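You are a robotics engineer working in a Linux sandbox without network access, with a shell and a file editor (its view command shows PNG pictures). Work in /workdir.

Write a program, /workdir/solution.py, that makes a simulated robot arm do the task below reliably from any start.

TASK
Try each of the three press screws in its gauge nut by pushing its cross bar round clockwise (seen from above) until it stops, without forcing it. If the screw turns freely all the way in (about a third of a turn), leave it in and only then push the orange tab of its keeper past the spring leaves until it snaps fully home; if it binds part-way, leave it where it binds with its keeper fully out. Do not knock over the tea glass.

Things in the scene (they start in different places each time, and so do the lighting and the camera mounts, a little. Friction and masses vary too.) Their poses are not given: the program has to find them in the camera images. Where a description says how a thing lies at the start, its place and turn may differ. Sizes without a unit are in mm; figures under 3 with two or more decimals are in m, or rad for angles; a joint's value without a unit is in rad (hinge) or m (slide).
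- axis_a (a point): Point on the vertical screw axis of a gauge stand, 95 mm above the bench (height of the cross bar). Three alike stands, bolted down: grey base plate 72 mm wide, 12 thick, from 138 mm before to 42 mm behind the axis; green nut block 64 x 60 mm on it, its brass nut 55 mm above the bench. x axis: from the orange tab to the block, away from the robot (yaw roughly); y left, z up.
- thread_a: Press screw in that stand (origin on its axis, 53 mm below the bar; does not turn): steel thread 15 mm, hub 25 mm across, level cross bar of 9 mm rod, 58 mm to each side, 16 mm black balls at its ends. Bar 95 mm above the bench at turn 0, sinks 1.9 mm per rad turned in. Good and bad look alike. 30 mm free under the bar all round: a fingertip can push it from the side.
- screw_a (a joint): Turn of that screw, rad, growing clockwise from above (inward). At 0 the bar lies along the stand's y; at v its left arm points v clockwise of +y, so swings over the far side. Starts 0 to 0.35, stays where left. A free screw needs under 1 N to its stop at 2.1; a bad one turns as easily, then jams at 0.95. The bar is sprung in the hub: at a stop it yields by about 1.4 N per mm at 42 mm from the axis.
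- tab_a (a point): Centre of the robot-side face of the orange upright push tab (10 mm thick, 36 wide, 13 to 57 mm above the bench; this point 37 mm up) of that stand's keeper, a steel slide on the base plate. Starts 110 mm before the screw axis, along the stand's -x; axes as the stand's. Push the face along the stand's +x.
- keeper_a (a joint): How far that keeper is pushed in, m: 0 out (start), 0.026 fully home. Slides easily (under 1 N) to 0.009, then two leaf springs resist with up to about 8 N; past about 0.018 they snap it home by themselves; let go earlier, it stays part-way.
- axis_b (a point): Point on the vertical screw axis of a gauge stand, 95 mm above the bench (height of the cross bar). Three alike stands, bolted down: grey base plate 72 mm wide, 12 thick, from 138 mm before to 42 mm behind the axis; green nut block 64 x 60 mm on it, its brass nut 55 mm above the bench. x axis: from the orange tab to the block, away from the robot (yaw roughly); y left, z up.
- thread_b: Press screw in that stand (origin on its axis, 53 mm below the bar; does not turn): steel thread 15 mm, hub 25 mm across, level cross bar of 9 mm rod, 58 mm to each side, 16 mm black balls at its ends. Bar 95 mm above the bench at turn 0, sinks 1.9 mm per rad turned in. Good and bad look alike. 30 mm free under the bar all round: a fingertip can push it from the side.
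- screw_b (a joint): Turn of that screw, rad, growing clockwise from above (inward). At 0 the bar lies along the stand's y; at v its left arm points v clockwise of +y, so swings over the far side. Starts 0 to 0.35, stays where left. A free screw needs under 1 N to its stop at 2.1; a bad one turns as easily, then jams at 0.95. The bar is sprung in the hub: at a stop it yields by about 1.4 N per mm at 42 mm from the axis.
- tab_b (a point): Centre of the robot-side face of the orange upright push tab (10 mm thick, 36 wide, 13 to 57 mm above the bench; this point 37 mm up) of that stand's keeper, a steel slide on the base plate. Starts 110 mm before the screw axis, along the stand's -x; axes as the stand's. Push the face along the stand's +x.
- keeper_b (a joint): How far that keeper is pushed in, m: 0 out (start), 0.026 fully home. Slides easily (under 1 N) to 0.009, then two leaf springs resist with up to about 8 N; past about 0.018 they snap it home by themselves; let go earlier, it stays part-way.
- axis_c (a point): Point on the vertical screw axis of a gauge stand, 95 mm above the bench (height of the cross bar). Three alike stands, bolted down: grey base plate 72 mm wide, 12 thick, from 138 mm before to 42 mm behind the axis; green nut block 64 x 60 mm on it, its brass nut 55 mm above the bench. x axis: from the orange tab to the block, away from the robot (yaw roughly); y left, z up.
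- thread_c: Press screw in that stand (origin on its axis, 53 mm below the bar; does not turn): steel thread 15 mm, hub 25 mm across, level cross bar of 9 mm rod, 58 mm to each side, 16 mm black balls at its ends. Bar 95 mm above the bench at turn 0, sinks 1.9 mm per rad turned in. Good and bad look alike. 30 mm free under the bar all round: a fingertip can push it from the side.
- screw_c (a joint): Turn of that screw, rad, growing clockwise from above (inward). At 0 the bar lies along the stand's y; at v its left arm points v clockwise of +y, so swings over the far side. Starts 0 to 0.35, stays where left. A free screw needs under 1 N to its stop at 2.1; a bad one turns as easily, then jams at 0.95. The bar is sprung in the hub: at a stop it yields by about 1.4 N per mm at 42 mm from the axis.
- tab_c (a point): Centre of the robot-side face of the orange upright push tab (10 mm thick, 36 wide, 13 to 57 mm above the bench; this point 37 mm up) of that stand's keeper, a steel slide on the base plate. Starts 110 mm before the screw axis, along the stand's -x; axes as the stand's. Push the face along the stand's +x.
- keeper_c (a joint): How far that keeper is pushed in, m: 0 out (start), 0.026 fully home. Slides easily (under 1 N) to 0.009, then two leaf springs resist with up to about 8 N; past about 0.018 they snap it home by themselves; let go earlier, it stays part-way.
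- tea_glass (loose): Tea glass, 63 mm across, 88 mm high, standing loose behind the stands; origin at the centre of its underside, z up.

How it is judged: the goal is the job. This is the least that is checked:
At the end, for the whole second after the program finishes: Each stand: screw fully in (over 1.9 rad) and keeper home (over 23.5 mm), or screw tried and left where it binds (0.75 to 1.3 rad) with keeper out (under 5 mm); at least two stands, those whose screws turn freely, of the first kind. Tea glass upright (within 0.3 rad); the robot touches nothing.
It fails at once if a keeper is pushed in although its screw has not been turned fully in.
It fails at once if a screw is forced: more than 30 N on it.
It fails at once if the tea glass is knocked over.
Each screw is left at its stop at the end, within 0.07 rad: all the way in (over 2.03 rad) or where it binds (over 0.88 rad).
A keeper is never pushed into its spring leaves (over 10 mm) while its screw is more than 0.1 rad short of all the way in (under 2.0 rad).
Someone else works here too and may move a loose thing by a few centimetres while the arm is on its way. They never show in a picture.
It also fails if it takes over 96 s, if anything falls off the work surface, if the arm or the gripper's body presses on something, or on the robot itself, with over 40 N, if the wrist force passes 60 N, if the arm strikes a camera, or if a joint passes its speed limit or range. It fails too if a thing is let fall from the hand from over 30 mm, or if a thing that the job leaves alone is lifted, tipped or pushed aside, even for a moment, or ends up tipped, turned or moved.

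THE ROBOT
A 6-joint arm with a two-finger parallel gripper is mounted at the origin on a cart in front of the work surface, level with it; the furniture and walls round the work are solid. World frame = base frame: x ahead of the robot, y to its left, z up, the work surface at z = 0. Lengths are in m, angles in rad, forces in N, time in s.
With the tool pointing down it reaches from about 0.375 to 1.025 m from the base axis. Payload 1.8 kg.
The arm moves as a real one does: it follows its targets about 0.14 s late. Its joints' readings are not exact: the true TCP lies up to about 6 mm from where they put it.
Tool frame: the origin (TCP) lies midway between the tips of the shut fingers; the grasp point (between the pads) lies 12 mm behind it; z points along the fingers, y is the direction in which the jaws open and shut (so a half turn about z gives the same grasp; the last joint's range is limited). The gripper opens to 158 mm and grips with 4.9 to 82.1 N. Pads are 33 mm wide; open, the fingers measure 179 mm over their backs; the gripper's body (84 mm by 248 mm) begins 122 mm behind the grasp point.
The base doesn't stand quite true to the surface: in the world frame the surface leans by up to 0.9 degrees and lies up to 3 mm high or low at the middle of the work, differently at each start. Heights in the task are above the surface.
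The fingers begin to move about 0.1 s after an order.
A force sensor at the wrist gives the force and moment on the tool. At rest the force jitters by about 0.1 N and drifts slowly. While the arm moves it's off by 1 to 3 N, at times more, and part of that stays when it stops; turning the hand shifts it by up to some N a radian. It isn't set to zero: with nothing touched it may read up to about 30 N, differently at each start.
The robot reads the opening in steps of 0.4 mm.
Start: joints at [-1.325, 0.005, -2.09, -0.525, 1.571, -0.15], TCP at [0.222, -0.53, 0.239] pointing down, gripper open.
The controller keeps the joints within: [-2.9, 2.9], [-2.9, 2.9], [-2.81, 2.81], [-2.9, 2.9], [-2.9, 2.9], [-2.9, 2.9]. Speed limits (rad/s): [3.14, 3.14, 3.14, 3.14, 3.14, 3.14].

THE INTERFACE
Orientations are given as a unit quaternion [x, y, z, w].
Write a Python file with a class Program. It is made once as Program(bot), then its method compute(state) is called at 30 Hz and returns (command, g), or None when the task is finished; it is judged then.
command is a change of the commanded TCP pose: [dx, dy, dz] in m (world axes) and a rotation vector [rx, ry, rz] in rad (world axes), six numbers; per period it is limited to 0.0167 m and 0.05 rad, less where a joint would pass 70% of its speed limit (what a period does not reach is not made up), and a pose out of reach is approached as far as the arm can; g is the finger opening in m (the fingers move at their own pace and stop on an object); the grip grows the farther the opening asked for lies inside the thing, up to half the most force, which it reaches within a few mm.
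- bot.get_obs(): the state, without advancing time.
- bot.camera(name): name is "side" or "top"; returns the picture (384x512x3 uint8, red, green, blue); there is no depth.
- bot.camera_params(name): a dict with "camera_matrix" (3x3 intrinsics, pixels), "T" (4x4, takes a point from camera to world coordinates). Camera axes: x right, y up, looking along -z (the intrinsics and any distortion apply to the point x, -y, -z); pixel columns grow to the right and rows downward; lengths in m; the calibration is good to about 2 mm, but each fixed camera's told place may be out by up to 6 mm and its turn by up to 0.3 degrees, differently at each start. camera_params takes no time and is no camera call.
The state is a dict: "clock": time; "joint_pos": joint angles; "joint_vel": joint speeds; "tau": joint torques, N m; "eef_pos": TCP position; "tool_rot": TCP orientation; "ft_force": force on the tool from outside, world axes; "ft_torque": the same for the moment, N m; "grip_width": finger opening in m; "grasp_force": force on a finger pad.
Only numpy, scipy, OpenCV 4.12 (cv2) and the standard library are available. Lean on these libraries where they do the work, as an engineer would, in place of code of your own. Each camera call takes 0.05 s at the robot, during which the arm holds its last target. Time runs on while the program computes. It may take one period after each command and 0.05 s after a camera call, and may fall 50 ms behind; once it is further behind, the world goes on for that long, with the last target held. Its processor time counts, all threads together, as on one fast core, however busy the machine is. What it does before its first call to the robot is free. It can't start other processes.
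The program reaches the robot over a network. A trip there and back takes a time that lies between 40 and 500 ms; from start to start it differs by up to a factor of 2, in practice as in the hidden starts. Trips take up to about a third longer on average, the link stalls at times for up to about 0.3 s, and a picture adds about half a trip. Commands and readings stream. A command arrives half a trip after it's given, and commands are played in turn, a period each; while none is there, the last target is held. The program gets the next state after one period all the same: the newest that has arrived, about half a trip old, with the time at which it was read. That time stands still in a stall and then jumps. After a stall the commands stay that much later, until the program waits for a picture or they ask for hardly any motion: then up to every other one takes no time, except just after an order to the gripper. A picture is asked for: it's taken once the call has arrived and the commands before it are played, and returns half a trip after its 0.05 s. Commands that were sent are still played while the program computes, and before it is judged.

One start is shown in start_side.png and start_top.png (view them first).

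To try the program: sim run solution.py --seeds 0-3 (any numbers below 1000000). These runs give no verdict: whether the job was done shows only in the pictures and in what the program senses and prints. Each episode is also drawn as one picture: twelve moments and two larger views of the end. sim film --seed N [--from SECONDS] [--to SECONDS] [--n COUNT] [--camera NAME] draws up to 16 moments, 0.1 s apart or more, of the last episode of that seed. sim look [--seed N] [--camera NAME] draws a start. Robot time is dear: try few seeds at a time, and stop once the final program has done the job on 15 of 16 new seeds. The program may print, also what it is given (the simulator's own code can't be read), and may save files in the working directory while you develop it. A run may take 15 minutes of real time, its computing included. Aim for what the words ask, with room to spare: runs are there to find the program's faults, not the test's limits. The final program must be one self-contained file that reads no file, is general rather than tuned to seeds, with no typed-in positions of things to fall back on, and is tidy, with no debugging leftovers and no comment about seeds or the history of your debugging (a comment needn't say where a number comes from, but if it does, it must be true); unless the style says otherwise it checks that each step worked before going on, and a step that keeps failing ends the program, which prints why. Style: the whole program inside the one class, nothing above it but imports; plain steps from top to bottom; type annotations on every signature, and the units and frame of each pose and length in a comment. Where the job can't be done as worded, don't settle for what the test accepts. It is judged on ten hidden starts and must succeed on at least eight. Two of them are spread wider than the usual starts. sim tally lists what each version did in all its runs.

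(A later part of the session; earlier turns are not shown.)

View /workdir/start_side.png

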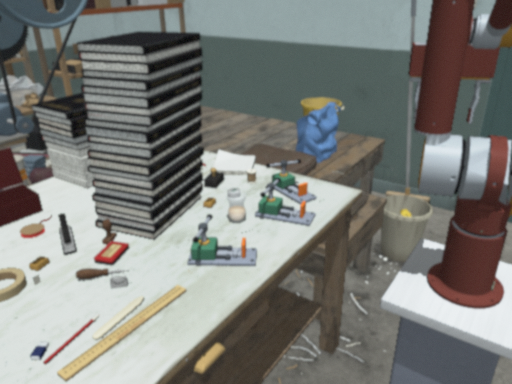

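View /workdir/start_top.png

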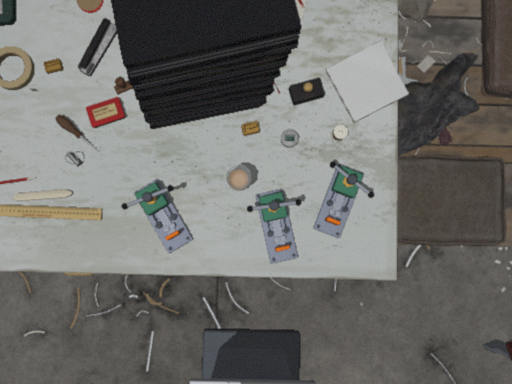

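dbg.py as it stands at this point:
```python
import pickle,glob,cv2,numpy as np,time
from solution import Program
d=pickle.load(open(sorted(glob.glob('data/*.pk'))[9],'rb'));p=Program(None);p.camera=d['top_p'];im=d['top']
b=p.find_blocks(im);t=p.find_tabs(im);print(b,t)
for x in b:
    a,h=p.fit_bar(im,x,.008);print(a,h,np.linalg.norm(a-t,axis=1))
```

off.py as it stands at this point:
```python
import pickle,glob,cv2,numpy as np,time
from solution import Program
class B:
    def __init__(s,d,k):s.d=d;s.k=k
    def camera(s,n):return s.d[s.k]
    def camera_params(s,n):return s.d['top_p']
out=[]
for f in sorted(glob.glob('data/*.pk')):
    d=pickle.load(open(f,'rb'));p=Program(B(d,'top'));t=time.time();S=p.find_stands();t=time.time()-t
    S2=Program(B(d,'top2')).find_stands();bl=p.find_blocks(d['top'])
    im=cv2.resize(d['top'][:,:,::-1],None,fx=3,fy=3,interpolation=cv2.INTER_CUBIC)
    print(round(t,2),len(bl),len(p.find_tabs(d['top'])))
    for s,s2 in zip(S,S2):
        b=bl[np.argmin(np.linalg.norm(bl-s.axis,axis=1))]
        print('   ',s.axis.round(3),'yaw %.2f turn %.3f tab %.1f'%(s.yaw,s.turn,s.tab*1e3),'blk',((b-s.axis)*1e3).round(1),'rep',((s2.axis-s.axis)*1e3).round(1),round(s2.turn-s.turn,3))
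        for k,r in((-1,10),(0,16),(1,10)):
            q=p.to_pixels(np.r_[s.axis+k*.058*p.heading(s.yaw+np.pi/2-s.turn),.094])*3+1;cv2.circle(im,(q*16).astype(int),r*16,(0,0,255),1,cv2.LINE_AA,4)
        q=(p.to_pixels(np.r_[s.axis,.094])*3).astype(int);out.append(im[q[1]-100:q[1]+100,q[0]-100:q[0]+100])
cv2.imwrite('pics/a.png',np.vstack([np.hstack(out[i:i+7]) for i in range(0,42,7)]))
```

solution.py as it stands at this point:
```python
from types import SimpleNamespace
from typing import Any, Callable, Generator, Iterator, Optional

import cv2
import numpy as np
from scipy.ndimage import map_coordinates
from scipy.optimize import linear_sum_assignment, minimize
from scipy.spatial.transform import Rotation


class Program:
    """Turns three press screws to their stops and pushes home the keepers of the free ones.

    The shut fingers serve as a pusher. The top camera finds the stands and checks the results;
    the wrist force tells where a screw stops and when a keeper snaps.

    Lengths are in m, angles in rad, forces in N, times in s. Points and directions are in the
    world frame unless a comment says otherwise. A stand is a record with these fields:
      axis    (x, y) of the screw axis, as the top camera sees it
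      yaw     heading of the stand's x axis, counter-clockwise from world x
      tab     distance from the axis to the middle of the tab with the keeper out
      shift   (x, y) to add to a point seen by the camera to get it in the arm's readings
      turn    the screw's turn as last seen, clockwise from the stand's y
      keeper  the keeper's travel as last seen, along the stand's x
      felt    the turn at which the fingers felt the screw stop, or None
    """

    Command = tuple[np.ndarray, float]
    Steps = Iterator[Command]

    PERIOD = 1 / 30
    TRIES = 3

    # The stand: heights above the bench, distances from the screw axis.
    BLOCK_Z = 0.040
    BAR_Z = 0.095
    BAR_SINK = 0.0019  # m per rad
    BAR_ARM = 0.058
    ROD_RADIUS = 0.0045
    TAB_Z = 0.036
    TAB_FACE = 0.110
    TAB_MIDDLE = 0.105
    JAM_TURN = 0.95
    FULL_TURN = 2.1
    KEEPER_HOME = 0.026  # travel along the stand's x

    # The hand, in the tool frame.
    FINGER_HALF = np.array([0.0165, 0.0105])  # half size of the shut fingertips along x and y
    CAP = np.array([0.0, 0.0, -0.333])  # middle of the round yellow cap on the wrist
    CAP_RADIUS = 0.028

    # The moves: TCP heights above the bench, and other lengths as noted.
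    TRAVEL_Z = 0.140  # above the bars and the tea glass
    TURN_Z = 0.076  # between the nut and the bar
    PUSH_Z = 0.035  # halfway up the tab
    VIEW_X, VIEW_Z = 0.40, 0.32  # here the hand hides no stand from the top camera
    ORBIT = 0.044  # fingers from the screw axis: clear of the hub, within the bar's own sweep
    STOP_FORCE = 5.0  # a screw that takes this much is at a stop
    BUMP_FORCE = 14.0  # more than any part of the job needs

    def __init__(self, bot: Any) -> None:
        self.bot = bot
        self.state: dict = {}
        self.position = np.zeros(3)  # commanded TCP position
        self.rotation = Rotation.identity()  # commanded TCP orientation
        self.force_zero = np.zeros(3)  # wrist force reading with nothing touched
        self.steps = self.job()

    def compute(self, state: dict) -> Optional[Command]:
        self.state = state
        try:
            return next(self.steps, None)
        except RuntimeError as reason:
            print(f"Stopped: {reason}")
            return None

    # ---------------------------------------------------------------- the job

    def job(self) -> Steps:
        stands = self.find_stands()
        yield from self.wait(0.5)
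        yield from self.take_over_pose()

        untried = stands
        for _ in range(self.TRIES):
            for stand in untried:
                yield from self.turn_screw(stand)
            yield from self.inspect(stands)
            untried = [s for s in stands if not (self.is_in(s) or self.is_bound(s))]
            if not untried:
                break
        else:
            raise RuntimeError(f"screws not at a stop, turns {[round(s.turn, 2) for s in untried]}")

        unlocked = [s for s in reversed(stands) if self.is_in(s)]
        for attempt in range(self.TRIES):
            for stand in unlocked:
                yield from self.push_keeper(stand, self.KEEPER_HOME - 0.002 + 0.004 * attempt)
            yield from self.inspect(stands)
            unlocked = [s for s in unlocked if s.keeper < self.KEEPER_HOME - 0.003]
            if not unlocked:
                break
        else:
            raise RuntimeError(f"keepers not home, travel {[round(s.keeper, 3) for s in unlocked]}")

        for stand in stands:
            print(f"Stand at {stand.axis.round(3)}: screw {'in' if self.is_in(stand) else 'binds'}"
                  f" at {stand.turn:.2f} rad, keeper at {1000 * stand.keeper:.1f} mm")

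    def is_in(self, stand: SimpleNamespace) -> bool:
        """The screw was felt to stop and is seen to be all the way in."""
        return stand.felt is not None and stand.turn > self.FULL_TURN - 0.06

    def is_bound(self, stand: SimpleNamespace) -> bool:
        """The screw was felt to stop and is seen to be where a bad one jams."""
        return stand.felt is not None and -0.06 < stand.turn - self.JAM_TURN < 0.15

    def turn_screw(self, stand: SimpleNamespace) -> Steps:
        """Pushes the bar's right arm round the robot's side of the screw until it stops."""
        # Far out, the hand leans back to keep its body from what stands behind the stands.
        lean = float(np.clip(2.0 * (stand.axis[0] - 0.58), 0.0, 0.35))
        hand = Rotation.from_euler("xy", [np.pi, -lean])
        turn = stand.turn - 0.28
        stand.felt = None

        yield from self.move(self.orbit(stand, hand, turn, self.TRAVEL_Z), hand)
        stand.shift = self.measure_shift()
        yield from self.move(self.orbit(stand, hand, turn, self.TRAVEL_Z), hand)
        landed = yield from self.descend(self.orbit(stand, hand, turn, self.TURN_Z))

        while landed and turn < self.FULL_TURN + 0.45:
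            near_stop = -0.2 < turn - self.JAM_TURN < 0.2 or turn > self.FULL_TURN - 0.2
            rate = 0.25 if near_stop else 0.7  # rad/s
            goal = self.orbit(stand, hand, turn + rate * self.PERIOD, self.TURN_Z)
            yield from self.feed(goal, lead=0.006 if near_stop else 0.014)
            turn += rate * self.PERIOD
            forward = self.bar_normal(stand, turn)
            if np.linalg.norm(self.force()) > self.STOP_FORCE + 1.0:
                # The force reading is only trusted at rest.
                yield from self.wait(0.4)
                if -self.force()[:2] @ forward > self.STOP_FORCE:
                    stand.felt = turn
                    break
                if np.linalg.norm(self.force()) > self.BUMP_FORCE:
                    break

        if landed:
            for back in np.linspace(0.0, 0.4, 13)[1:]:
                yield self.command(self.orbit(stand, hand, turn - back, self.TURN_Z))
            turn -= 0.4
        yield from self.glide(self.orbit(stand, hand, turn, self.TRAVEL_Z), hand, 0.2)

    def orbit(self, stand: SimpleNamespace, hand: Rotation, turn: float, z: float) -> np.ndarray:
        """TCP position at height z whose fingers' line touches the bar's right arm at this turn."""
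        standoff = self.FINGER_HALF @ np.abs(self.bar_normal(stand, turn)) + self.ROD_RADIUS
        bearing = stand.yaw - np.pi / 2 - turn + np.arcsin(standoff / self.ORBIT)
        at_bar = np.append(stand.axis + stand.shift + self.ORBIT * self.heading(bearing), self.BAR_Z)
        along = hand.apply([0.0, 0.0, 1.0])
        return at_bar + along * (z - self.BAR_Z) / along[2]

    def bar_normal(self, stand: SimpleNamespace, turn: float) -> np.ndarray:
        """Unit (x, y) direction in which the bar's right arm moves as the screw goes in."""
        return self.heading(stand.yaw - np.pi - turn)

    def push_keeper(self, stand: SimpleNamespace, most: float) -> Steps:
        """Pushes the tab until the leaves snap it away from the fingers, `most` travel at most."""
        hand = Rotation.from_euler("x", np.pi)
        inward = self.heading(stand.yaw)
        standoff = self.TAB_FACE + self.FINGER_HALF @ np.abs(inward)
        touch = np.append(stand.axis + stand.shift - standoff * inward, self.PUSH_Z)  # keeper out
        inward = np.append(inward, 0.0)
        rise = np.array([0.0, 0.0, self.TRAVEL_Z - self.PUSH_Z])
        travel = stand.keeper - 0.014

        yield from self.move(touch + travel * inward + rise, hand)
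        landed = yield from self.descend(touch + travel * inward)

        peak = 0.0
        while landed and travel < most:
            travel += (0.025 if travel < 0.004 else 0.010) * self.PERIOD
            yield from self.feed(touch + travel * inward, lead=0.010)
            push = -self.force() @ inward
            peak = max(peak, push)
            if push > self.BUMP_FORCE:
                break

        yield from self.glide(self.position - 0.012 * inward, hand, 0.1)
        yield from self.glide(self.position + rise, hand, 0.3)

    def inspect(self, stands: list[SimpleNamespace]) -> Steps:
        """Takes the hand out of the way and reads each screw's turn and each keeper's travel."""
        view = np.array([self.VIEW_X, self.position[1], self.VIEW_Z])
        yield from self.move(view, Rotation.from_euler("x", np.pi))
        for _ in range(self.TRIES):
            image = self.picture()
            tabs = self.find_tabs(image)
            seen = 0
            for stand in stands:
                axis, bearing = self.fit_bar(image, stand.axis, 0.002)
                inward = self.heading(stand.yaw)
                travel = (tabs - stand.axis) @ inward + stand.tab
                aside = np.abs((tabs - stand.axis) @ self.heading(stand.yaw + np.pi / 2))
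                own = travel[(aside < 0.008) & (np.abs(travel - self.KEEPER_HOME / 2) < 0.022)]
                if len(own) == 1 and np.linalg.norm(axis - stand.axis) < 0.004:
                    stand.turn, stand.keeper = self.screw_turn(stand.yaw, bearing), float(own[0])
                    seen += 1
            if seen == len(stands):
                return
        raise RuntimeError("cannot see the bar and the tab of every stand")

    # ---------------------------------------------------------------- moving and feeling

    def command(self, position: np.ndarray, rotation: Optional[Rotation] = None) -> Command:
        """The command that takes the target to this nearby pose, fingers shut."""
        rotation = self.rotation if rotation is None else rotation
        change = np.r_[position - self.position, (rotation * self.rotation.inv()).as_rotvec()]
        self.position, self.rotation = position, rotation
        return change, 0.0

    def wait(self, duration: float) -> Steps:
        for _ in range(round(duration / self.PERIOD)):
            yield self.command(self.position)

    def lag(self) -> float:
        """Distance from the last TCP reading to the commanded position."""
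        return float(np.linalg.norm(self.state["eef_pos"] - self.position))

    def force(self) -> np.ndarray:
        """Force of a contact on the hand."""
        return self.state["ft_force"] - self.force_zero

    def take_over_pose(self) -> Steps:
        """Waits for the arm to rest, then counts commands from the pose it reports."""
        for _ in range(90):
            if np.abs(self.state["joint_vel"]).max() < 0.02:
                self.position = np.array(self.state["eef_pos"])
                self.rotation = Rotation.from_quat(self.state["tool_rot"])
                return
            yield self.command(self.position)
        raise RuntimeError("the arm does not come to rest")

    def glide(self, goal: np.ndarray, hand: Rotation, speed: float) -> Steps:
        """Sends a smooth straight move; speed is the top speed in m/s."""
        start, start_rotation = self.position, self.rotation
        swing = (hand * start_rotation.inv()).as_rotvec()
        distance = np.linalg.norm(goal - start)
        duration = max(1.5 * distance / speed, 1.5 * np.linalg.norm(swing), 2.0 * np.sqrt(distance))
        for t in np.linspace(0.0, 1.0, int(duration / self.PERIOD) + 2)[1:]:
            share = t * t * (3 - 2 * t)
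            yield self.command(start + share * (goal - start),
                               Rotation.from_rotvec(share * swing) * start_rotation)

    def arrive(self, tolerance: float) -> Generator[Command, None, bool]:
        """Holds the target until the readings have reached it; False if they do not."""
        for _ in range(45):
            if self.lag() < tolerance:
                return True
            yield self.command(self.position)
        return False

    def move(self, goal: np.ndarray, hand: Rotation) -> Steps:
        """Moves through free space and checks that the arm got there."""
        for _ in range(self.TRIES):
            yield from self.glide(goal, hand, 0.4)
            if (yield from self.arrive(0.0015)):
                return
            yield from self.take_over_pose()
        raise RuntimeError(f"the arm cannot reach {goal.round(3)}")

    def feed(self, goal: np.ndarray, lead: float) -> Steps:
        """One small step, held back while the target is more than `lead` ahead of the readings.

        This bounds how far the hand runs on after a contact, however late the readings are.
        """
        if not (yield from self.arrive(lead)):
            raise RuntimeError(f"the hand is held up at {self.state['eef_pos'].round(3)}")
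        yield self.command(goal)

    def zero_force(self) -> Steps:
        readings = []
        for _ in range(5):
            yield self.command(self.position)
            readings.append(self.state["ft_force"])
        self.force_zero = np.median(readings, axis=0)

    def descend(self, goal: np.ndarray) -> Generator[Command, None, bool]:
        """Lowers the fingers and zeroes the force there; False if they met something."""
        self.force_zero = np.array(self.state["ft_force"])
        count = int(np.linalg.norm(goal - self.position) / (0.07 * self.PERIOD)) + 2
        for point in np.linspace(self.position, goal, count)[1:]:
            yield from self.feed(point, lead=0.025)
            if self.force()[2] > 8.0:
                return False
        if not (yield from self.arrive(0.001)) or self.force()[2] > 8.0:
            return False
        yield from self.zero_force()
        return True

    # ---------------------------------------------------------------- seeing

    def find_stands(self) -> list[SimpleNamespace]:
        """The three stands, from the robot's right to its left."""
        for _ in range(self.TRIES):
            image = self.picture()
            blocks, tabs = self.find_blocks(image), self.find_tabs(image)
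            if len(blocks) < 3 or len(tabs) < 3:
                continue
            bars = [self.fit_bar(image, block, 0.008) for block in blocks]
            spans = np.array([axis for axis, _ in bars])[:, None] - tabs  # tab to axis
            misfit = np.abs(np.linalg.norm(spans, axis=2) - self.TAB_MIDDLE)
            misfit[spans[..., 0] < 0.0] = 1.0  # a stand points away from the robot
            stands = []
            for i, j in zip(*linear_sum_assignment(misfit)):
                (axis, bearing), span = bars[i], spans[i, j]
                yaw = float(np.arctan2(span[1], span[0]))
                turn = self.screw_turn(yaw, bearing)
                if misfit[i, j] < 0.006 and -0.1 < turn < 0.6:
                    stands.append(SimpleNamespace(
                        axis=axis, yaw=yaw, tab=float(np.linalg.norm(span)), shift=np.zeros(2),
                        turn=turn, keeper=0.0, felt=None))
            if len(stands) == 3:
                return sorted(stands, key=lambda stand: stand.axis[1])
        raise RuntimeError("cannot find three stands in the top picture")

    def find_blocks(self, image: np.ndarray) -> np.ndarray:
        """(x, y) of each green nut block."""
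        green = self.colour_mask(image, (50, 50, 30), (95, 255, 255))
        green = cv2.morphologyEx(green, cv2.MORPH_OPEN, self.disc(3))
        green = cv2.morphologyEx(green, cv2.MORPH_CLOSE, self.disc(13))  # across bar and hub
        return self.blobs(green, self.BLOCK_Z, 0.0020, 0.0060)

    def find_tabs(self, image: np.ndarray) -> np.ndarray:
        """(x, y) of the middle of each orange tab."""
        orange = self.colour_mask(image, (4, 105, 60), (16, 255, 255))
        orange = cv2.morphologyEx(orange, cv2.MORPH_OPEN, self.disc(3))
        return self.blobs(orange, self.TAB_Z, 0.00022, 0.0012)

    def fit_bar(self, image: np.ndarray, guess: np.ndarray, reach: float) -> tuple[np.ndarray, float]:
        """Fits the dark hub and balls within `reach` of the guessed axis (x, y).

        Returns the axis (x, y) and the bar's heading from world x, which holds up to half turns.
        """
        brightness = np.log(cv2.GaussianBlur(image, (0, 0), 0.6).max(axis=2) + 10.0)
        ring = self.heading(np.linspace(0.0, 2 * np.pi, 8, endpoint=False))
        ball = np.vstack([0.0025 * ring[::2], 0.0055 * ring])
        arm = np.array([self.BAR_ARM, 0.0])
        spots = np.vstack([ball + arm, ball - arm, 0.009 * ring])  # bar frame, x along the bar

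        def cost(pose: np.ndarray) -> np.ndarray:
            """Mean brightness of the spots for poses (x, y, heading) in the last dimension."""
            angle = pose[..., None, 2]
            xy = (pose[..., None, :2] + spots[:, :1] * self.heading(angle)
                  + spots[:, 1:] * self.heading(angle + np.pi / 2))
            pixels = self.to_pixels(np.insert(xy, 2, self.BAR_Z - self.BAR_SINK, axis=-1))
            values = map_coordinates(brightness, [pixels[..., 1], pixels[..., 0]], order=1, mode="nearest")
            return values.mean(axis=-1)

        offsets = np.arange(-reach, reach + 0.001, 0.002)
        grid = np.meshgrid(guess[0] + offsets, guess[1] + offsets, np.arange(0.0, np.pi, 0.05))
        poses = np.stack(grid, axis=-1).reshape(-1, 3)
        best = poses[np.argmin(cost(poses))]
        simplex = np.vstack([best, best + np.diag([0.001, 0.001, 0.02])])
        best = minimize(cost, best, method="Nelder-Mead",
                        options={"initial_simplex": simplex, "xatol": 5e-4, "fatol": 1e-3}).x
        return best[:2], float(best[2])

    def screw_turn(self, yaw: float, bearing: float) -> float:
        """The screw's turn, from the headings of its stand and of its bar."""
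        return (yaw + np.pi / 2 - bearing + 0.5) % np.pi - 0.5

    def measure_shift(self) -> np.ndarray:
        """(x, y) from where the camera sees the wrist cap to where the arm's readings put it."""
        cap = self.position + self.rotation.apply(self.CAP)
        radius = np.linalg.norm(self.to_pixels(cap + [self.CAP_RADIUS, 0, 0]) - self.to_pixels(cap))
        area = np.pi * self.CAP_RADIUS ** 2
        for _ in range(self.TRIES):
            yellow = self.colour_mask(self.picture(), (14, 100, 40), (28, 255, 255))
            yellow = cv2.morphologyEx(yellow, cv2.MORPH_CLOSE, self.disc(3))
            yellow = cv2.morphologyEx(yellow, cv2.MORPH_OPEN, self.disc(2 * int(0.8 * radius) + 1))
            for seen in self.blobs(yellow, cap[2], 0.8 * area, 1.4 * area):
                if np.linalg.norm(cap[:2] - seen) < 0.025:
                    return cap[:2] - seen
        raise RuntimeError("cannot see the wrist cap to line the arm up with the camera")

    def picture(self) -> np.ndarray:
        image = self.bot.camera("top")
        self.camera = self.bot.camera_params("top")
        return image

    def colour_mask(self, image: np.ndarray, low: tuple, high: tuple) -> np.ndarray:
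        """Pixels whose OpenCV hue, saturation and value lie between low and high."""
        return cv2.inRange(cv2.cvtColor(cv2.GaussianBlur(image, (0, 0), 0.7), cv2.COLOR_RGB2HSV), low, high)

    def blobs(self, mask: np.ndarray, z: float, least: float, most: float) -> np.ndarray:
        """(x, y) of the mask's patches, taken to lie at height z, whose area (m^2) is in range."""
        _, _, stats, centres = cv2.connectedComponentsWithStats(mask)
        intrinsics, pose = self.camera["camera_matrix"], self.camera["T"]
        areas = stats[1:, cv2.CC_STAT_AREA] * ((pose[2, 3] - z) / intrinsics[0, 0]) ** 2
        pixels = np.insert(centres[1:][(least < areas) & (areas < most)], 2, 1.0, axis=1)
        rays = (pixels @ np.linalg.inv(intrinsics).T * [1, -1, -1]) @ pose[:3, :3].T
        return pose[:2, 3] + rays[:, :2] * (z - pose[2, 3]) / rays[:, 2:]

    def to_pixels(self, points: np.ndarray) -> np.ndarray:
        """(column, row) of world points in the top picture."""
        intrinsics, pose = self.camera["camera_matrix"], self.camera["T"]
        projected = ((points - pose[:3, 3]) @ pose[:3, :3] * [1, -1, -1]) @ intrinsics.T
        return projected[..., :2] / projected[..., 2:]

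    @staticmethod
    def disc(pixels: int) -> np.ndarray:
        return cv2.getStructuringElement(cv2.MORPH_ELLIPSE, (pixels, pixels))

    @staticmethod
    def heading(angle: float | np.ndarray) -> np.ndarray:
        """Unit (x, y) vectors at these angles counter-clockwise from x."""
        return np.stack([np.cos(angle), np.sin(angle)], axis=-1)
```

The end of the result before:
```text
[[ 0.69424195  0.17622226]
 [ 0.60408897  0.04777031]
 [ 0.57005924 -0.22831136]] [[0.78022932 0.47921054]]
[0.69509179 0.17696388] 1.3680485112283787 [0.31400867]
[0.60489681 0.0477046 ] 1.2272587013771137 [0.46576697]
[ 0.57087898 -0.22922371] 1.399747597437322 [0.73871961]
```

```bash
cd /workdir; cat > dbg.py <<'E'
import pickle,glob,cv2,numpy as np,time
for f in sorted(glob.glob('data/*.pk')):
    d=pickle.load(open(f,'rb'));im=cv2.GaussianBlur(d['top'],(0,0),.7);hsv=cv2.cvtColor(im,cv2.COLOR_RGB2HSV)
    r=im[...,0].astype(int)-im[...,1];r[:150]=0;r[:,:70]=0
    m=r>.85*r.max();print(np.median(im[m],axis=0),np.percentile(hsv[m],[5,50,95],axis=0).T.astype(int).tolist(),np.median(im[130:250,50:380].reshape(-1,3),axis=0))
E
python3 dbg.py
```

```text
[199. 104.  32.] [[12, 13, 13], [193, 213, 218], [184, 199, 204]] [163. 162. 150.]
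[205. 112.  41.] [[12, 13, 13], [184, 205, 214], [193, 205, 215]] [159. 161. 154.]
[210. 110.  33.] [[12, 13, 14], [196, 214, 221], [193, 210, 216]] [169. 170. 161.]
[205. 110.  44.] [[11, 12, 12], [185, 201, 210], [191, 205, 214]] [161. 163. 159.]
[181. 113.  44.] [[14, 15, 16], [177, 192, 206], [167, 181, 187]] [181. 182. 175.]
[175. 108.  42.] [[13, 15, 16], [176, 194, 207], [164, 175, 181]] [176. 174. 164.]
[159.  109.   55.5] [[14, 15, 16], [149, 165, 173], [151, 159, 164]] [155. 157. 154.]
[169. 104.  36.] [[14, 15, 16], [179, 201, 210], [153, 169, 175]] [152. 154. 148.]
[182. 118.  47.] [[14, 15, 16], [172, 188, 195], [160, 182, 189]] [166. 168. 159.]
[185.5 121.   40.5] [[15, 16, 17], [178, 199, 212], [171, 185, 191]] [185. 181. 168.]
[210. 116.  61.] [[11, 11, 12], [172, 181, 195], [201, 210, 220]] [175. 173. 166.]
[181.  95.  29.] [[12, 13, 13], [184, 214, 223], [165, 181, 187]] [157. 158. 153.]
[191. 115.  44.] [[13, 15, 15], [171, 197, 206], [181, 191, 196]] [167. 170. 165.]
[202. 116.  58.] [[11, 12, 12], [171, 182, 189], [189, 202, 210]] [158. 162. 156.]
```

```bash
cd /workdir; sed -i 's/(4, 105, 60), (16, 255, 255)/(4, 105, 60), (19, 255, 255)/' solution.py; python3 off.py | tail -22
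cat > dev_tail.py <<'E'

import pickle, time as _t
Base=Program
class Program(Base):
    def __init__(s,bot):
        super().__init__(bot); s.log=[]; s.pics=[]; s.tag=''; s.st=None; s.info=[]
    def compute(s,st):
        r=super().compute(st)
        s.log.append((st['clock'],s.tag,s.position.copy(),st['eef_pos'],s.force(),st['joint_pos']))
        if r is None: pickle.dump((s.log,s.pics,s.st,s.info),open('d2/run_%d_%d.pk'%(_t.time(),s.st[0].axis[0]*1e4 if s.st else 0),'wb'))
        return r
    def picture(s):
        im=super().picture(); s.pics.append((im,s.camera,s.position.copy(),s.rotation.as_quat(),s.tag)); return im
    def find_stands(s):
        s.st=super().find_stands(); print([(x.axis.round(3).tolist(),round(x.yaw,2),round(x.turn,2)) for x in s.st]); return s.st
    def turn_screw(s,x):
        s.tag='turn%d'%[y is x for y in s.st].index(True); n=len(s.log)
        yield from super().turn_screw(x)
        F=np.array([l[4] for l in s.log[n:] if l[3][2]<.085]).reshape(-1,3)
        print('t=%.1f'%s.state['clock'],s.tag,'shift',(x.shift*1e3).round(1),'felt',x.felt and round(x.felt,2),'Fmax',np.linalg.norm(F,axis=1).max(initial=0).round(1))
    def push_keeper(s,x,*a):
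        s.tag='push%d'%[y is x for y in s.st].index(True); n=len(s.log)
        yield from super().push_keeper(x,*a)
        L=[l for l in s.log[n:] if l[3][2]<.045]; u=s.heading(x.yaw)
        tr=np.array([((l[3][:2]-x.axis-x.shift)@u+.11+s.FINGER_HALF@np.abs(u))*1e3 for l in L]); F=np.array([-l[4][:2]@u for l in L])
        s.info.append((tr,F)); k=np.argmax(tr)
        print('t=%.1f'%s.state['clock'],s.tag,'peak %.1f at %.1f; end %.1f F %.1f'%(F.max(),tr[F.argmax()],tr[k],F[k]))
    def inspect(s,st):
        s.tag='look'
        yield from super().inspect(st)
        print('t=%.1f'%s.state['clock'],[(round(x.turn,3),round(x.keeper*1e3,1)) for x in st])
E
cat solution.py dev_tail.py > dev.py; sim run dev.py --seeds 0-1
```

View /workdir/pics/a.png

```text
    [ 0.579 -0.039] yaw -0.13 turn 0.273 tab 105.9 blk [-0.3 -0.2] rep [ 0. -0.] -0.0
    [0.662 0.108] yaw -0.57 turn 0.113 tab 105.4 blk [-1.2 -1.4] rep [ 0. -0.] 0.003
0.11 3 9
    [ 0.571 -0.229] yaw 0.12 turn 0.293 tab 105.9 blk [-0.8  0.9] rep [-0. -0.] -0.0
    [0.605 0.048] yaw -0.19 turn 0.153 tab 105.8 blk [-0.8  0.1] rep [-0. -0.] -0.001
    [0.695 0.177] yaw -0.14 turn 0.065 tab 105.1 blk [-0.8 -0.7] rep [-0.  0.] -0.001
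0.11 3 8
    [ 0.674 -0.221] yaw 0.08 turn 0.261 tab 104.7 blk [-0.9  1.5] rep [ 0.1 -0. ] -0.003
    [ 0.607 -0.045] yaw 0.00 turn 0.299 tab 105.2 blk [-1.1  0.3] rep [0.1 0. ] -0.001
    [0.628 0.205] yaw -0.06 turn 0.307 tab 105.8 blk [-1.1 -0.1] rep [-0.  -0.1] -0.001
0.15 4 7
    [ 0.56  -0.267] yaw -0.41 turn 0.055 tab 104.2 blk [1.  2.6] rep [-0.1 -0.1] -0.007
    [ 0.654 -0.061] yaw -0.49 turn 0.278 tab 104.2 blk [0.3 0.3] rep [-0. -0.] -0.002
    [0.55  0.282] yaw -0.57 turn 0.084 tab 104.9 blk [-0.1 -1.4] rep [0. 0.] -0.001
0.1 3 9
    [ 0.657 -0.186] yaw 0.03 turn 0.077 tab 104.3 blk [0.5 0.8] rep [-0. -0.] -0.002
    [0.586 0.017] yaw 0.12 turn 0.142 tab 104.3 blk [1.  0.1] rep [-0.  0.] 0.003
    [0.6   0.258] yaw -0.18 turn 0.161 tab 104.3 blk [ 0.5 -1.1] rep [ 0. -0.] -0.0
0.1 3 5
    [ 0.573 -0.224] yaw 0.19 turn 0.168 tab 106.6 blk [-1.   0.9] rep [-0. -0.] 0.004
    [ 0.651 -0.073] yaw -0.43 turn 0.280 tab 105.2 blk [-0.4 -0.5] rep [ 0.  -0.1] 0.004
    [0.633 0.207] yaw 0.28 turn 0.129 tab 105.3 blk [-1.   0.1] rep [-0.  0.] 0.001
seed 0: ran (52.54 s, 0.17 s of it while the program computed)
  peaks (forces smoothed over 0.04 s; joint_speed as a share of its limit): {'wrist_N': 14.05, 'joint_speed': 0.31}
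  printed:
    [([0.611, -0.266], -0.22, 0.0), ([0.627, -0.019], -0.03, 0.25), ([0.569, 0.143], -0.73, 0.06)]
    t=15.7 turn0 shift [-4.6  3.9] felt 2.3 Fmax 9.2
    t=23.3 turn1 shift [-5.1  1.3] felt 1.25 Fmax 11.8
    t=33.5 turn2 shift [-5.8 -0.1] felt 2.23 Fmax 9.2
    t=34.9 [(2.1, 0.1), (0.936, 0.0), (2.099, 0.1)]
    t=42.0 push2 peak 10.5 at 11.7; end 24.6 F -0.4
    t=49.6 push0 peak 9.9 at 11.1; end 23.8 F -0.6
    t=51.0 [(2.098, 26.3), (0.937, 0.0), (2.099, 26.3)]
    Stand at [ 0.611 -0.266]: screw in at 2.10 rad, keeper at 26.3 mm
    Stand at [ 0.627 -0.019]: screw binds at 0.94 rad, keeper at 0.0 mm
    Stand at [0.569 0.143]: screw in at 2.10 rad, keeper at 26.3 mm
seed 1: ran (51.16 s, 0.14 s of it while the program computed)
  peaks (forces smoothed over 0.04 s; joint_speed as a share of its limit): {'wrist_N': 14.16, 'joint_speed': 0.33}
  printed:
    [([0.588, -0.264], 0.15, 0.11), ([0.597, -0.048], 0.44, 0.27), ([0.639, 0.324], -0.04, 0.14)]
    t=11.5 turn0 shift [ 1.5 -3.2] felt 1.15 Fmax 8.8
    t=21.6 turn1 shift [ 1.7 -4.9] felt 2.28 Fmax 7.7
    t=32.1 turn2 shift [ 2.7 -7.8] felt 2.22 Fmax 8.2
    t=33.6 [(0.947, 0.1), (2.096, 0.0), (2.08, 0.1)]
    t=40.7 push2 peak 10.1 at 10.2; end 23.3 F 2.1
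    t=48.3 push1 peak 10.1 at 10.7; end 24.0 F 0.2
    t=49.6 [(0.946, 0.0), (2.088, 26.1), (2.081, 26.2)]
    Stand at [ 0.588 -0.264]: screw binds at 0.95 rad, keeper at 0.0 mm
    Stand at [ 0.597 -0.048]: screw in at 2.09 rad, keeper at 26.1 mm
    Stand at [0.639 0.324]: screw in at 2.08 rad, keeper at 26.2 mm
seed 0 drawn, picture: /workdir/pics/film_17_0.png
seed 1 drawn, picture: /workdir/pics/film_17_1.png
2 run
```

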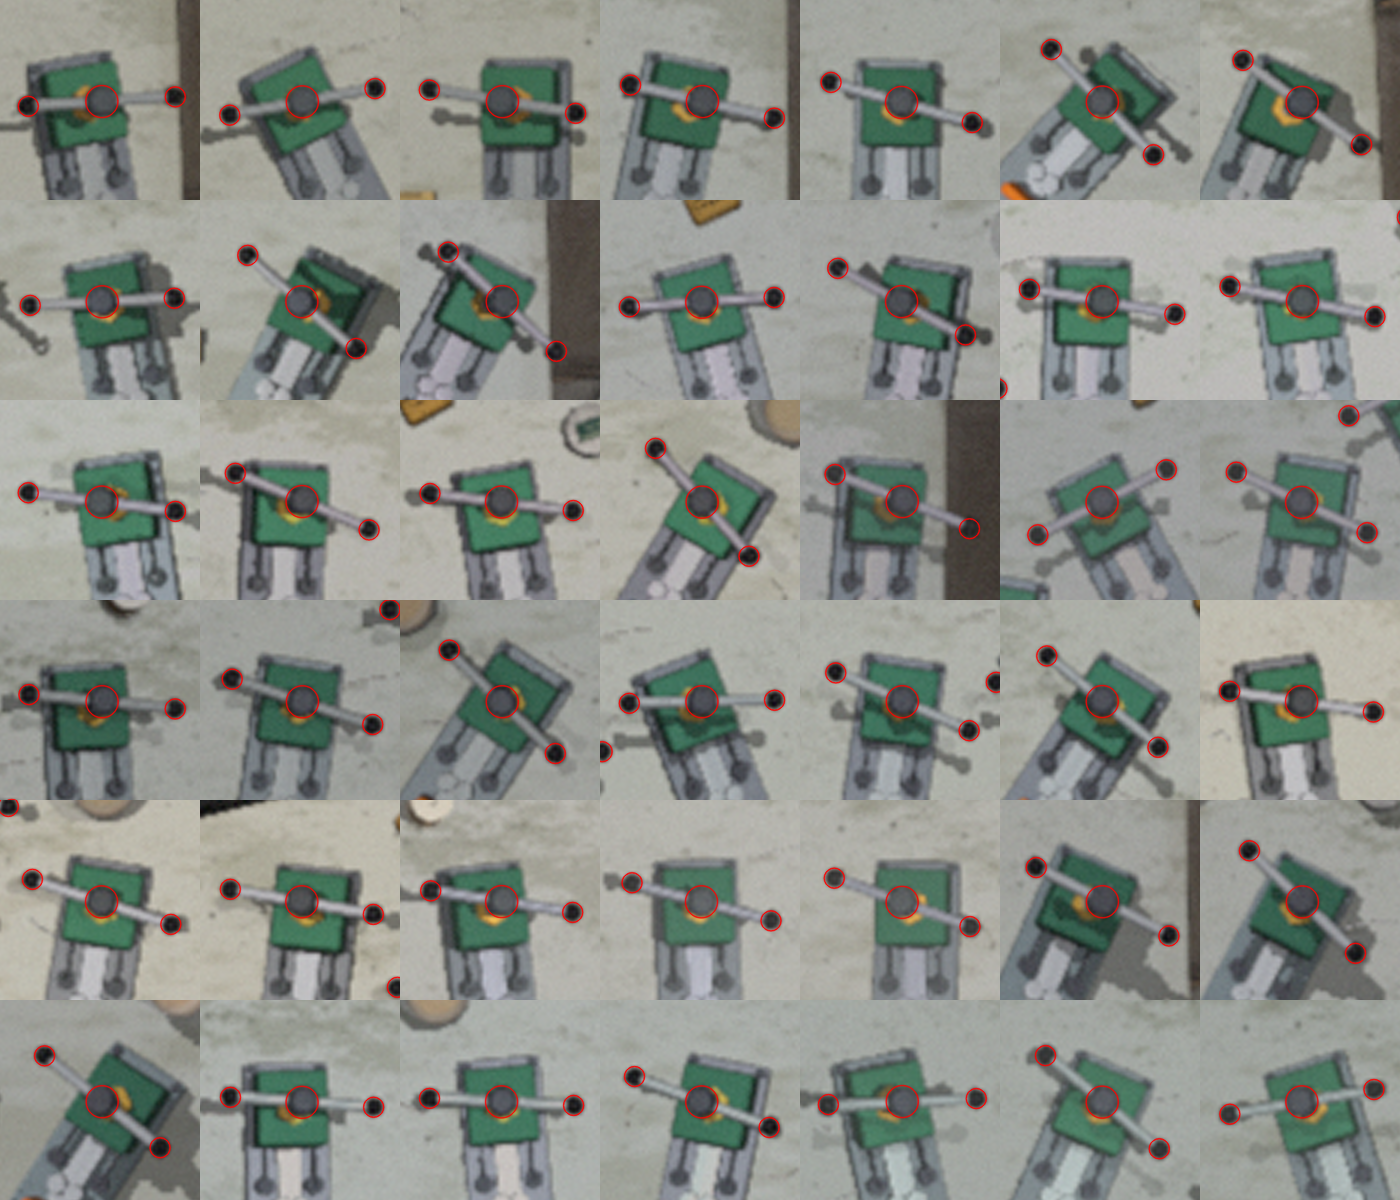

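View /workdir/pics/film_17_1.png

```bash
cd /workdir; cat > tr.py <<'E'
import pickle,glob,cv2,numpy as np,sys
fs=sorted(glob.glob('d2/run*.pk'))[-int(sys.argv[1]):]
H=330;im=np.full((H*len(fs),1800,3),255,'u1')
for k,f in enumerate(fs):
    log,pics,st,info=pickle.load(open(f,'rb'))
    t=np.arange(len(log));X=t*1790/len(log);F=np.array([l[4] for l in log]);lag=np.array([np.linalg.norm(l[2]-l[3]) for l in log]);z=np.array([l[3][2] for l in log])
    y0=k*H+H-60
    for g in range(-4,21,2): cv2.line(im,(0,y0-g*12),(1800,y0-g*12),(150,)*3 if g%10==0 else (230,)*3)
    for v,c in((np.linalg.norm(F[:,:2],axis=1),(0,0,255)),(F[:,2],(255,0,0)),(lag*1e3,(0,160,0)),(z*100,(0,0,0))):
        cv2.polylines(im,[np.c_[X,y0-np.clip(v,-5,22)*12].astype(int)],False,c,1,cv2.LINE_AA)
    print(np.array([l[5] for l in log]).min(0).round(2),np.array([l[5] for l in log]).max(0).round(2),np.diff([l[0] for l in log]).max())
    if len(sys.argv)>2:
      for tr,Fk in info: print(' '.join('%.1f:%.1f'%x for x in zip(tr[::3],Fk[::3]) if x[0]>0))
cv2.imwrite('pics/b.png',im)
E
python3 tr.py 2 v
```

View /workdir/pics/b.png

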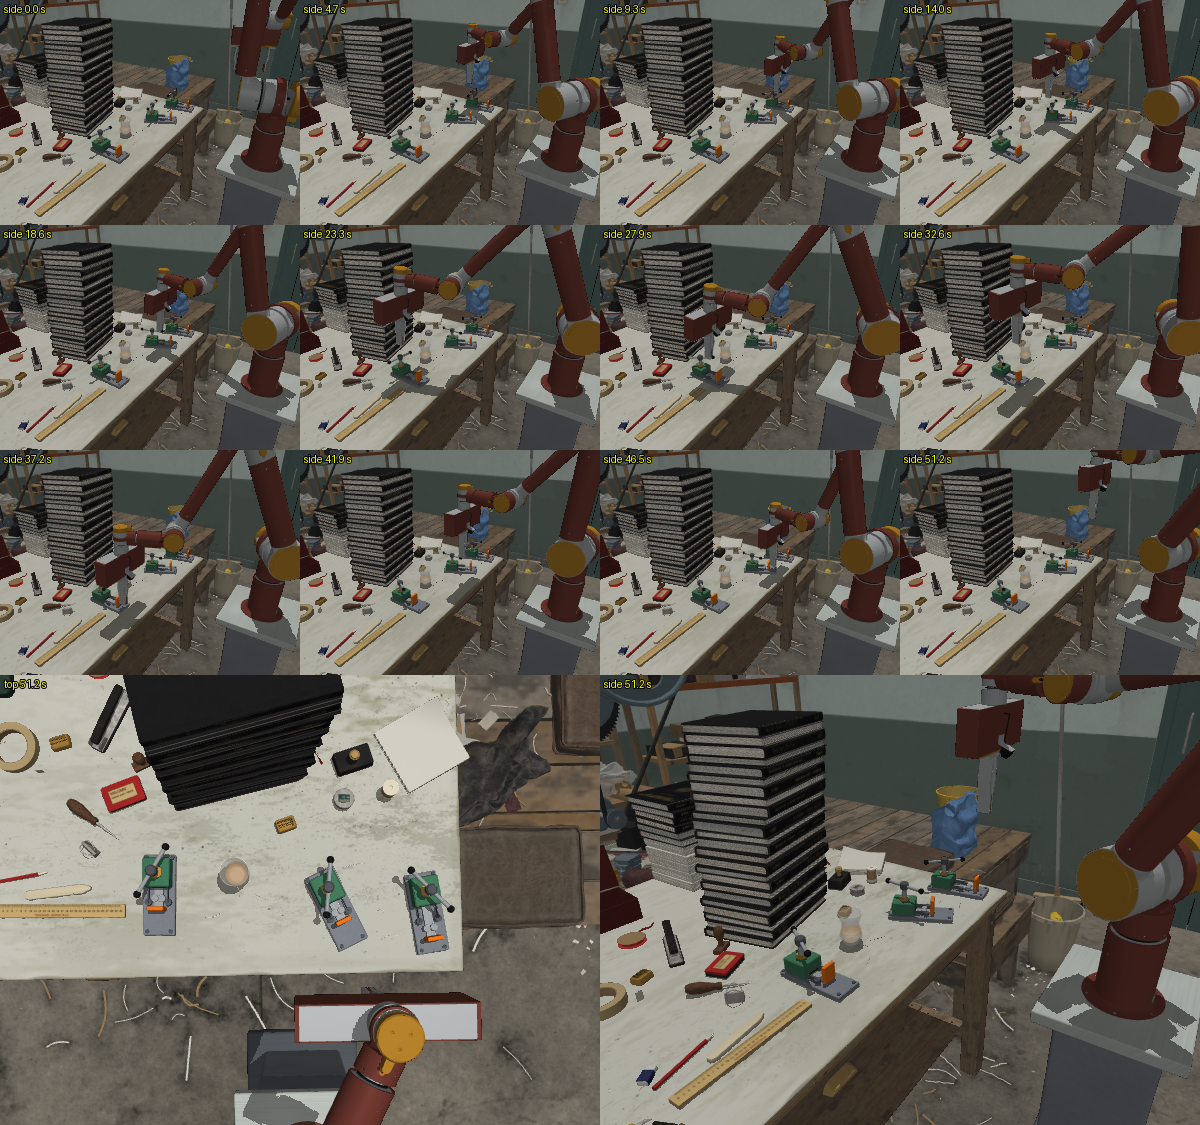

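```text
[-1.32 -0.49 -2.5  -1.22  1.52 -0.63] [ 0.49  0.54 -1.93 -0.19  1.59  0.49] 0.2333
1.8:0.7 3.9:0.4 5.1:0.6 6.1:1.0 6.6:3.8 7.3:6.0 8.0:7.7 8.8:9.1 9.6:9.9 10.5:9.8 11.5:10.0 12.6:9.0 13.8:7.5 15.1:5.9 16.5:3.5 18.3:1.4 20.7:-0.1 21.1:0.3 21.9:0.1 22.9:0.2 23.3:2.2 23.2:0.8 18.4:0.7 12.8:1.2 14.3:-1.5
2.4:0.6 4.2:0.9 5.4:0.9 6.4:0.8 7.1:1.9 7.6:4.1 8.1:6.0 8.7:7.3 9.3:8.3 9.9:9.2 10.7:10.1 11.7:9.3 12.7:9.2 13.9:7.6 15.3:6.3 16.9:3.8 19.4:1.3 22.1:0.4 22.8:0.1 23.5:0.5 23.9:0.0 23.5:-1.8 15.5:1.1 13.1:0.5
[-1.32 -0.44 -2.44 -1.18  1.56 -0.72] [ 0.31  0.49 -1.94 -0.21  1.61  0.31] 0.2667
1.6:0.8 4.0:0.7 5.3:0.8 6.3:0.6 7.3:0.7 8.1:1.2 8.5:2.9 8.9:4.8 9.3:6.2 9.8:7.4 10.3:8.3 11.0:8.7 11.6:10.0 12.2:10.1 13.4:8.8 14.4:8.4 16.3:6.7 18.5:3.1 21.9:0.0 23.6:-0.1 24.5:-0.4 24.2:0.7 21.9:-1.5 15.8:0.7 14.0:-0.1
1.5:0.4 3.8:0.5 5.1:0.7 6.2:0.5 7.2:0.6 8.1:1.3 8.7:4.1 9.4:6.4 10.1:8.6 10.9:8.9 11.7:9.8 12.8:9.2 13.8:8.0 15.0:7.5 16.3:5.3 17.6:3.7 19.0:1.6 20.6:0.6 22.2:-0.1 22.8:-0.1 23.6:-0.1 23.6:-0.3 17.6:-0.2 11.7:1.1 13.4:-0.4
```

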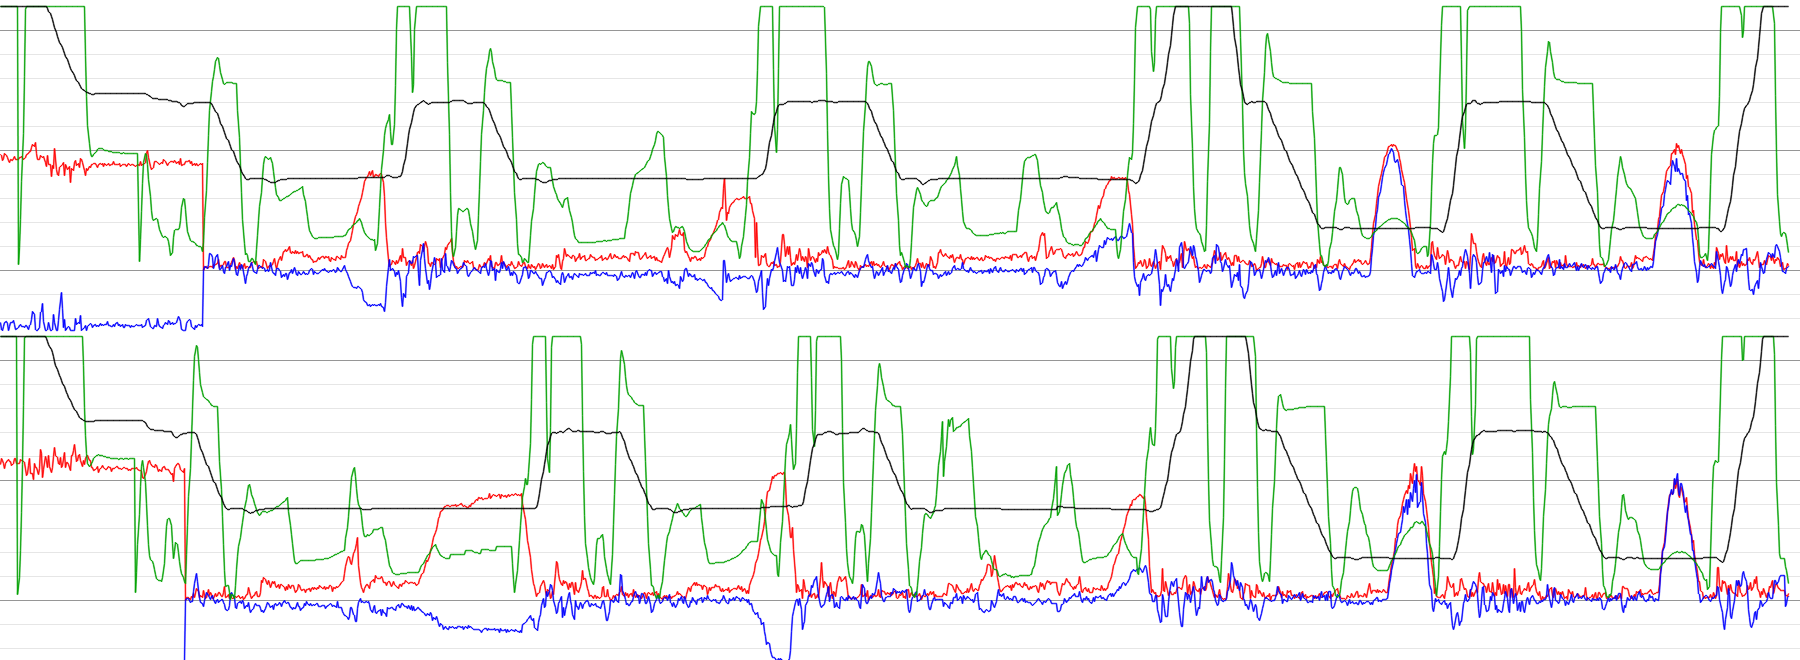

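```bash
cd /workdir; cat > tr2.py <<'E'
import pickle,glob,numpy as np,sys
for f in sorted(glob.glob('d2/run*.pk'))[-int(sys.argv[1]):]:
    log,pics,st,info=pickle.load(open(f,'rb'))
    for i,s in enumerate(st):
        print('--',i,s.axis.round(3),round(s.yaw,2),round(s.turn,2))
        L=[l for l in log if l[1]=='turn%d'%i and l[3][2]<.08 and np.linalg.norm(l[4])>2.2]
        o=[]
        for l in L[::4][:16]:
            d=l[3][:2]-s.axis-s.shift;c=l[2][:2]-s.axis-s.shift;u=d/np.linalg.norm(d);n=np.array([u[1],-u[0]])
            o.append('az%.0f r%.0f/%.0f F(r%.1f t%.1f z%.1f)'%(np.degrees(np.arctan2(d[1],d[0]))%360,np.linalg.norm(d)*1e3,np.linalg.norm(c)*1e3,l[4][:2]@u,-l[4][:2]@n,l[4][2]))
        print(' | '.join(o))
    print([ (round(l[0],2),l[3].round(4).tolist()) for l in log[:24:3]])
E
python3 tr2.py 2
```

```text
-- 0 [ 0.588 -0.264] 0.15 0.95
az253 r44/44 F(r-0.8 t2.1 z-0.5) | az251 r43/44 F(r-1.1 t3.6 z-1.4) | az249 r43/44 F(r-0.8 t5.2 z-1.3) | az248 r43/44 F(r-1.6 t6.7 z-2.4) | az246 r43/44 F(r-2.2 t7.6 z-3.0) | az246 r43/44 F(r-1.6 t7.6 z-2.9) | az246 r43/44 F(r-2.0 t7.6 z-2.9) | az246 r43/44 F(r-1.9 t7.0 z-3.1) | az264 r45/44 F(r-0.7 t0.0 z-2.3)
-- 1 [ 0.597 -0.048] 0.44 2.09
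az210 r43/43 F(r-2.8 t0.6 z-1.0) | az208 r43/43 F(r-2.4 t1.4 z-1.2) | az205 r43/43 F(r-2.3 t1.6 z-0.9) | az197 r44/43 F(r-0.5 t2.5 z-1.5) | az196 r44/43 F(r-0.6 t3.5 z-2.0) | az196 r44/43 F(r-0.8 t4.7 z-2.4) | az195 r44/43 F(r4.0 t6.5 z0.8) | az193 r44/43 F(r0.9 t5.1 z-0.7) | az193 r44/43 F(r1.2 t5.7 z-0.7) | az193 r44/43 F(r1.1 t5.8 z-0.5) | az193 r44/43 F(r1.2 t5.8 z-0.6) | az193 r44/43 F(r1.2 t6.0 z-0.7) | az194 r44/44 F(r1.7 t3.9 z-1.0)
-- 2 [0.639 0.324] -0.04 2.08
az209 r42/42 F(r-1.8 t1.3 z-0.6) | az203 r42/42 F(r-2.8 t1.2 z-0.5) | az180 r41/42 F(r-0.1 t2.2 z0.8) | az179 r41/42 F(r-0.1 t3.2 z1.2) | az178 r41/42 F(r0.6 t4.5 z0.7) | az177 r41/42 F(r0.8 t5.9 z1.8) | az177 r41/42 F(r0.8 t7.0 z2.5) | az176 r41/42 F(r0.9 t7.7 z2.6) | az176 r41/42 F(r1.0 t7.5 z2.6) | az176 r41/42 F(r1.1 t7.6 z2.8) | az176 r41/42 F(r1.1 t7.4 z2.8) | az177 r42/42 F(r0.5 t4.6 z3.2)
[(0.0, [0.2205, -0.5237, 0.2319]), (0.3, [0.2205, -0.5235, 0.2317]), (0.4, [0.2205, -0.5236, 0.2318]), (0.5, [0.2204, -0.5236, 0.2317]), (0.6, [0.2205, -0.5235, 0.2317]), (0.7, [0.2204, -0.5236, 0.2317]), (0.8, [0.2204, -0.5235, 0.2317]), (0.9, [0.2205, -0.5236, 0.2317])]
-- 0 [ 0.611 -0.266] -0.22 2.1
az221 r44/43 F(r-1.9 t1.2 z-1.3) | az219 r44/43 F(r-3.2 t1.5 z-1.4) | az216 r44/43 F(r-3.1 t2.6 z-1.3) | az208 r43/43 F(r-2.7 t0.8 z-0.2) | az168 r43/43 F(r-0.9 t2.2 z-1.1) | az167 r43/43 F(r-0.7 t3.1 z-1.1) | az167 r43/43 F(r-1.5 t4.5 z-1.7) | az165 r43/43 F(r-1.9 t6.0 z-1.6) | az165 r43/43 F(r-2.3 t7.1 z-2.1) | az164 r43/43 F(r-2.5 t7.5 z-2.4) | az164 r43/43 F(r-2.5 t7.5 z-2.3) | az164 r43/43 F(r-2.5 t7.4 z-2.3) | az164 r43/43 F(r-2.7 t7.6 z-2.3) | az164 r43/43 F(r-2.3 t7.5 z-2.2) | az164 r43/43 F(r-2.4 t7.4 z-2.2) | az164 r43/43 F(r-2.5 t7.9 z-2.5)
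-- 1 [ 0.627 -0.019] -0.03 0.94
az240 r45/43 F(r-0.6 t2.0 z-0.9) | az238 r44/43 F(r-0.6 t3.9 z-1.5) | az235 r44/43 F(r-0.9 t5.9 z-1.9) | az231 r43/43 F(r-2.6 t8.7 z-3.5) | az229 r43/43 F(r-2.4 t10.0 z-4.8) | az229 r43/43 F(r-2.7 t10.2 z-5.0) | az229 r43/43 F(r-2.6 t10.2 z-5.2) | az230 r43/43 F(r-0.9 t7.8 z-5.6) | az236 r43/43 F(r4.8 t2.2 z-2.6)
-- 2 [0.569 0.143] -0.73 2.1
az206 r44/44 F(r-1.5 t1.3 z-1.1) | az204 r43/44 F(r-2.6 t1.5 z-1.0) | az201 r43/44 F(r-3.3 t1.7 z-0.7) | az141 r44/44 F(r-0.4 t3.0 z0.5) | az139 r43/44 F(r-0.7 t4.4 z1.1) | az138 r43/44 F(r-1.1 t6.1 z1.4) | az136 r43/44 F(r-1.5 t7.5 z1.8) | az135 r42/44 F(r-1.6 t8.2 z2.6) | az135 r42/44 F(r-1.7 t8.5 z2.5) | az135 r42/44 F(r-1.5 t8.3 z2.4) | az137 r45/44 F(r-1.3 t4.9 z1.4)
[(0.0, [0.2207, -0.5236, 0.2297]), (0.33, [0.2205, -0.5234, 0.2293]), (0.43, [0.2204, -0.5227, 0.2285]), (0.53, [0.2205, -0.5233, 0.2293]), (0.63, [0.2204, -0.5228, 0.2285]), (0.73, [0.2205, -0.5233, 0.2292]), (0.83, [0.2204, -0.5228, 0.2286]), (0.93, [0.2205, -0.5233, 0.2292])]
```

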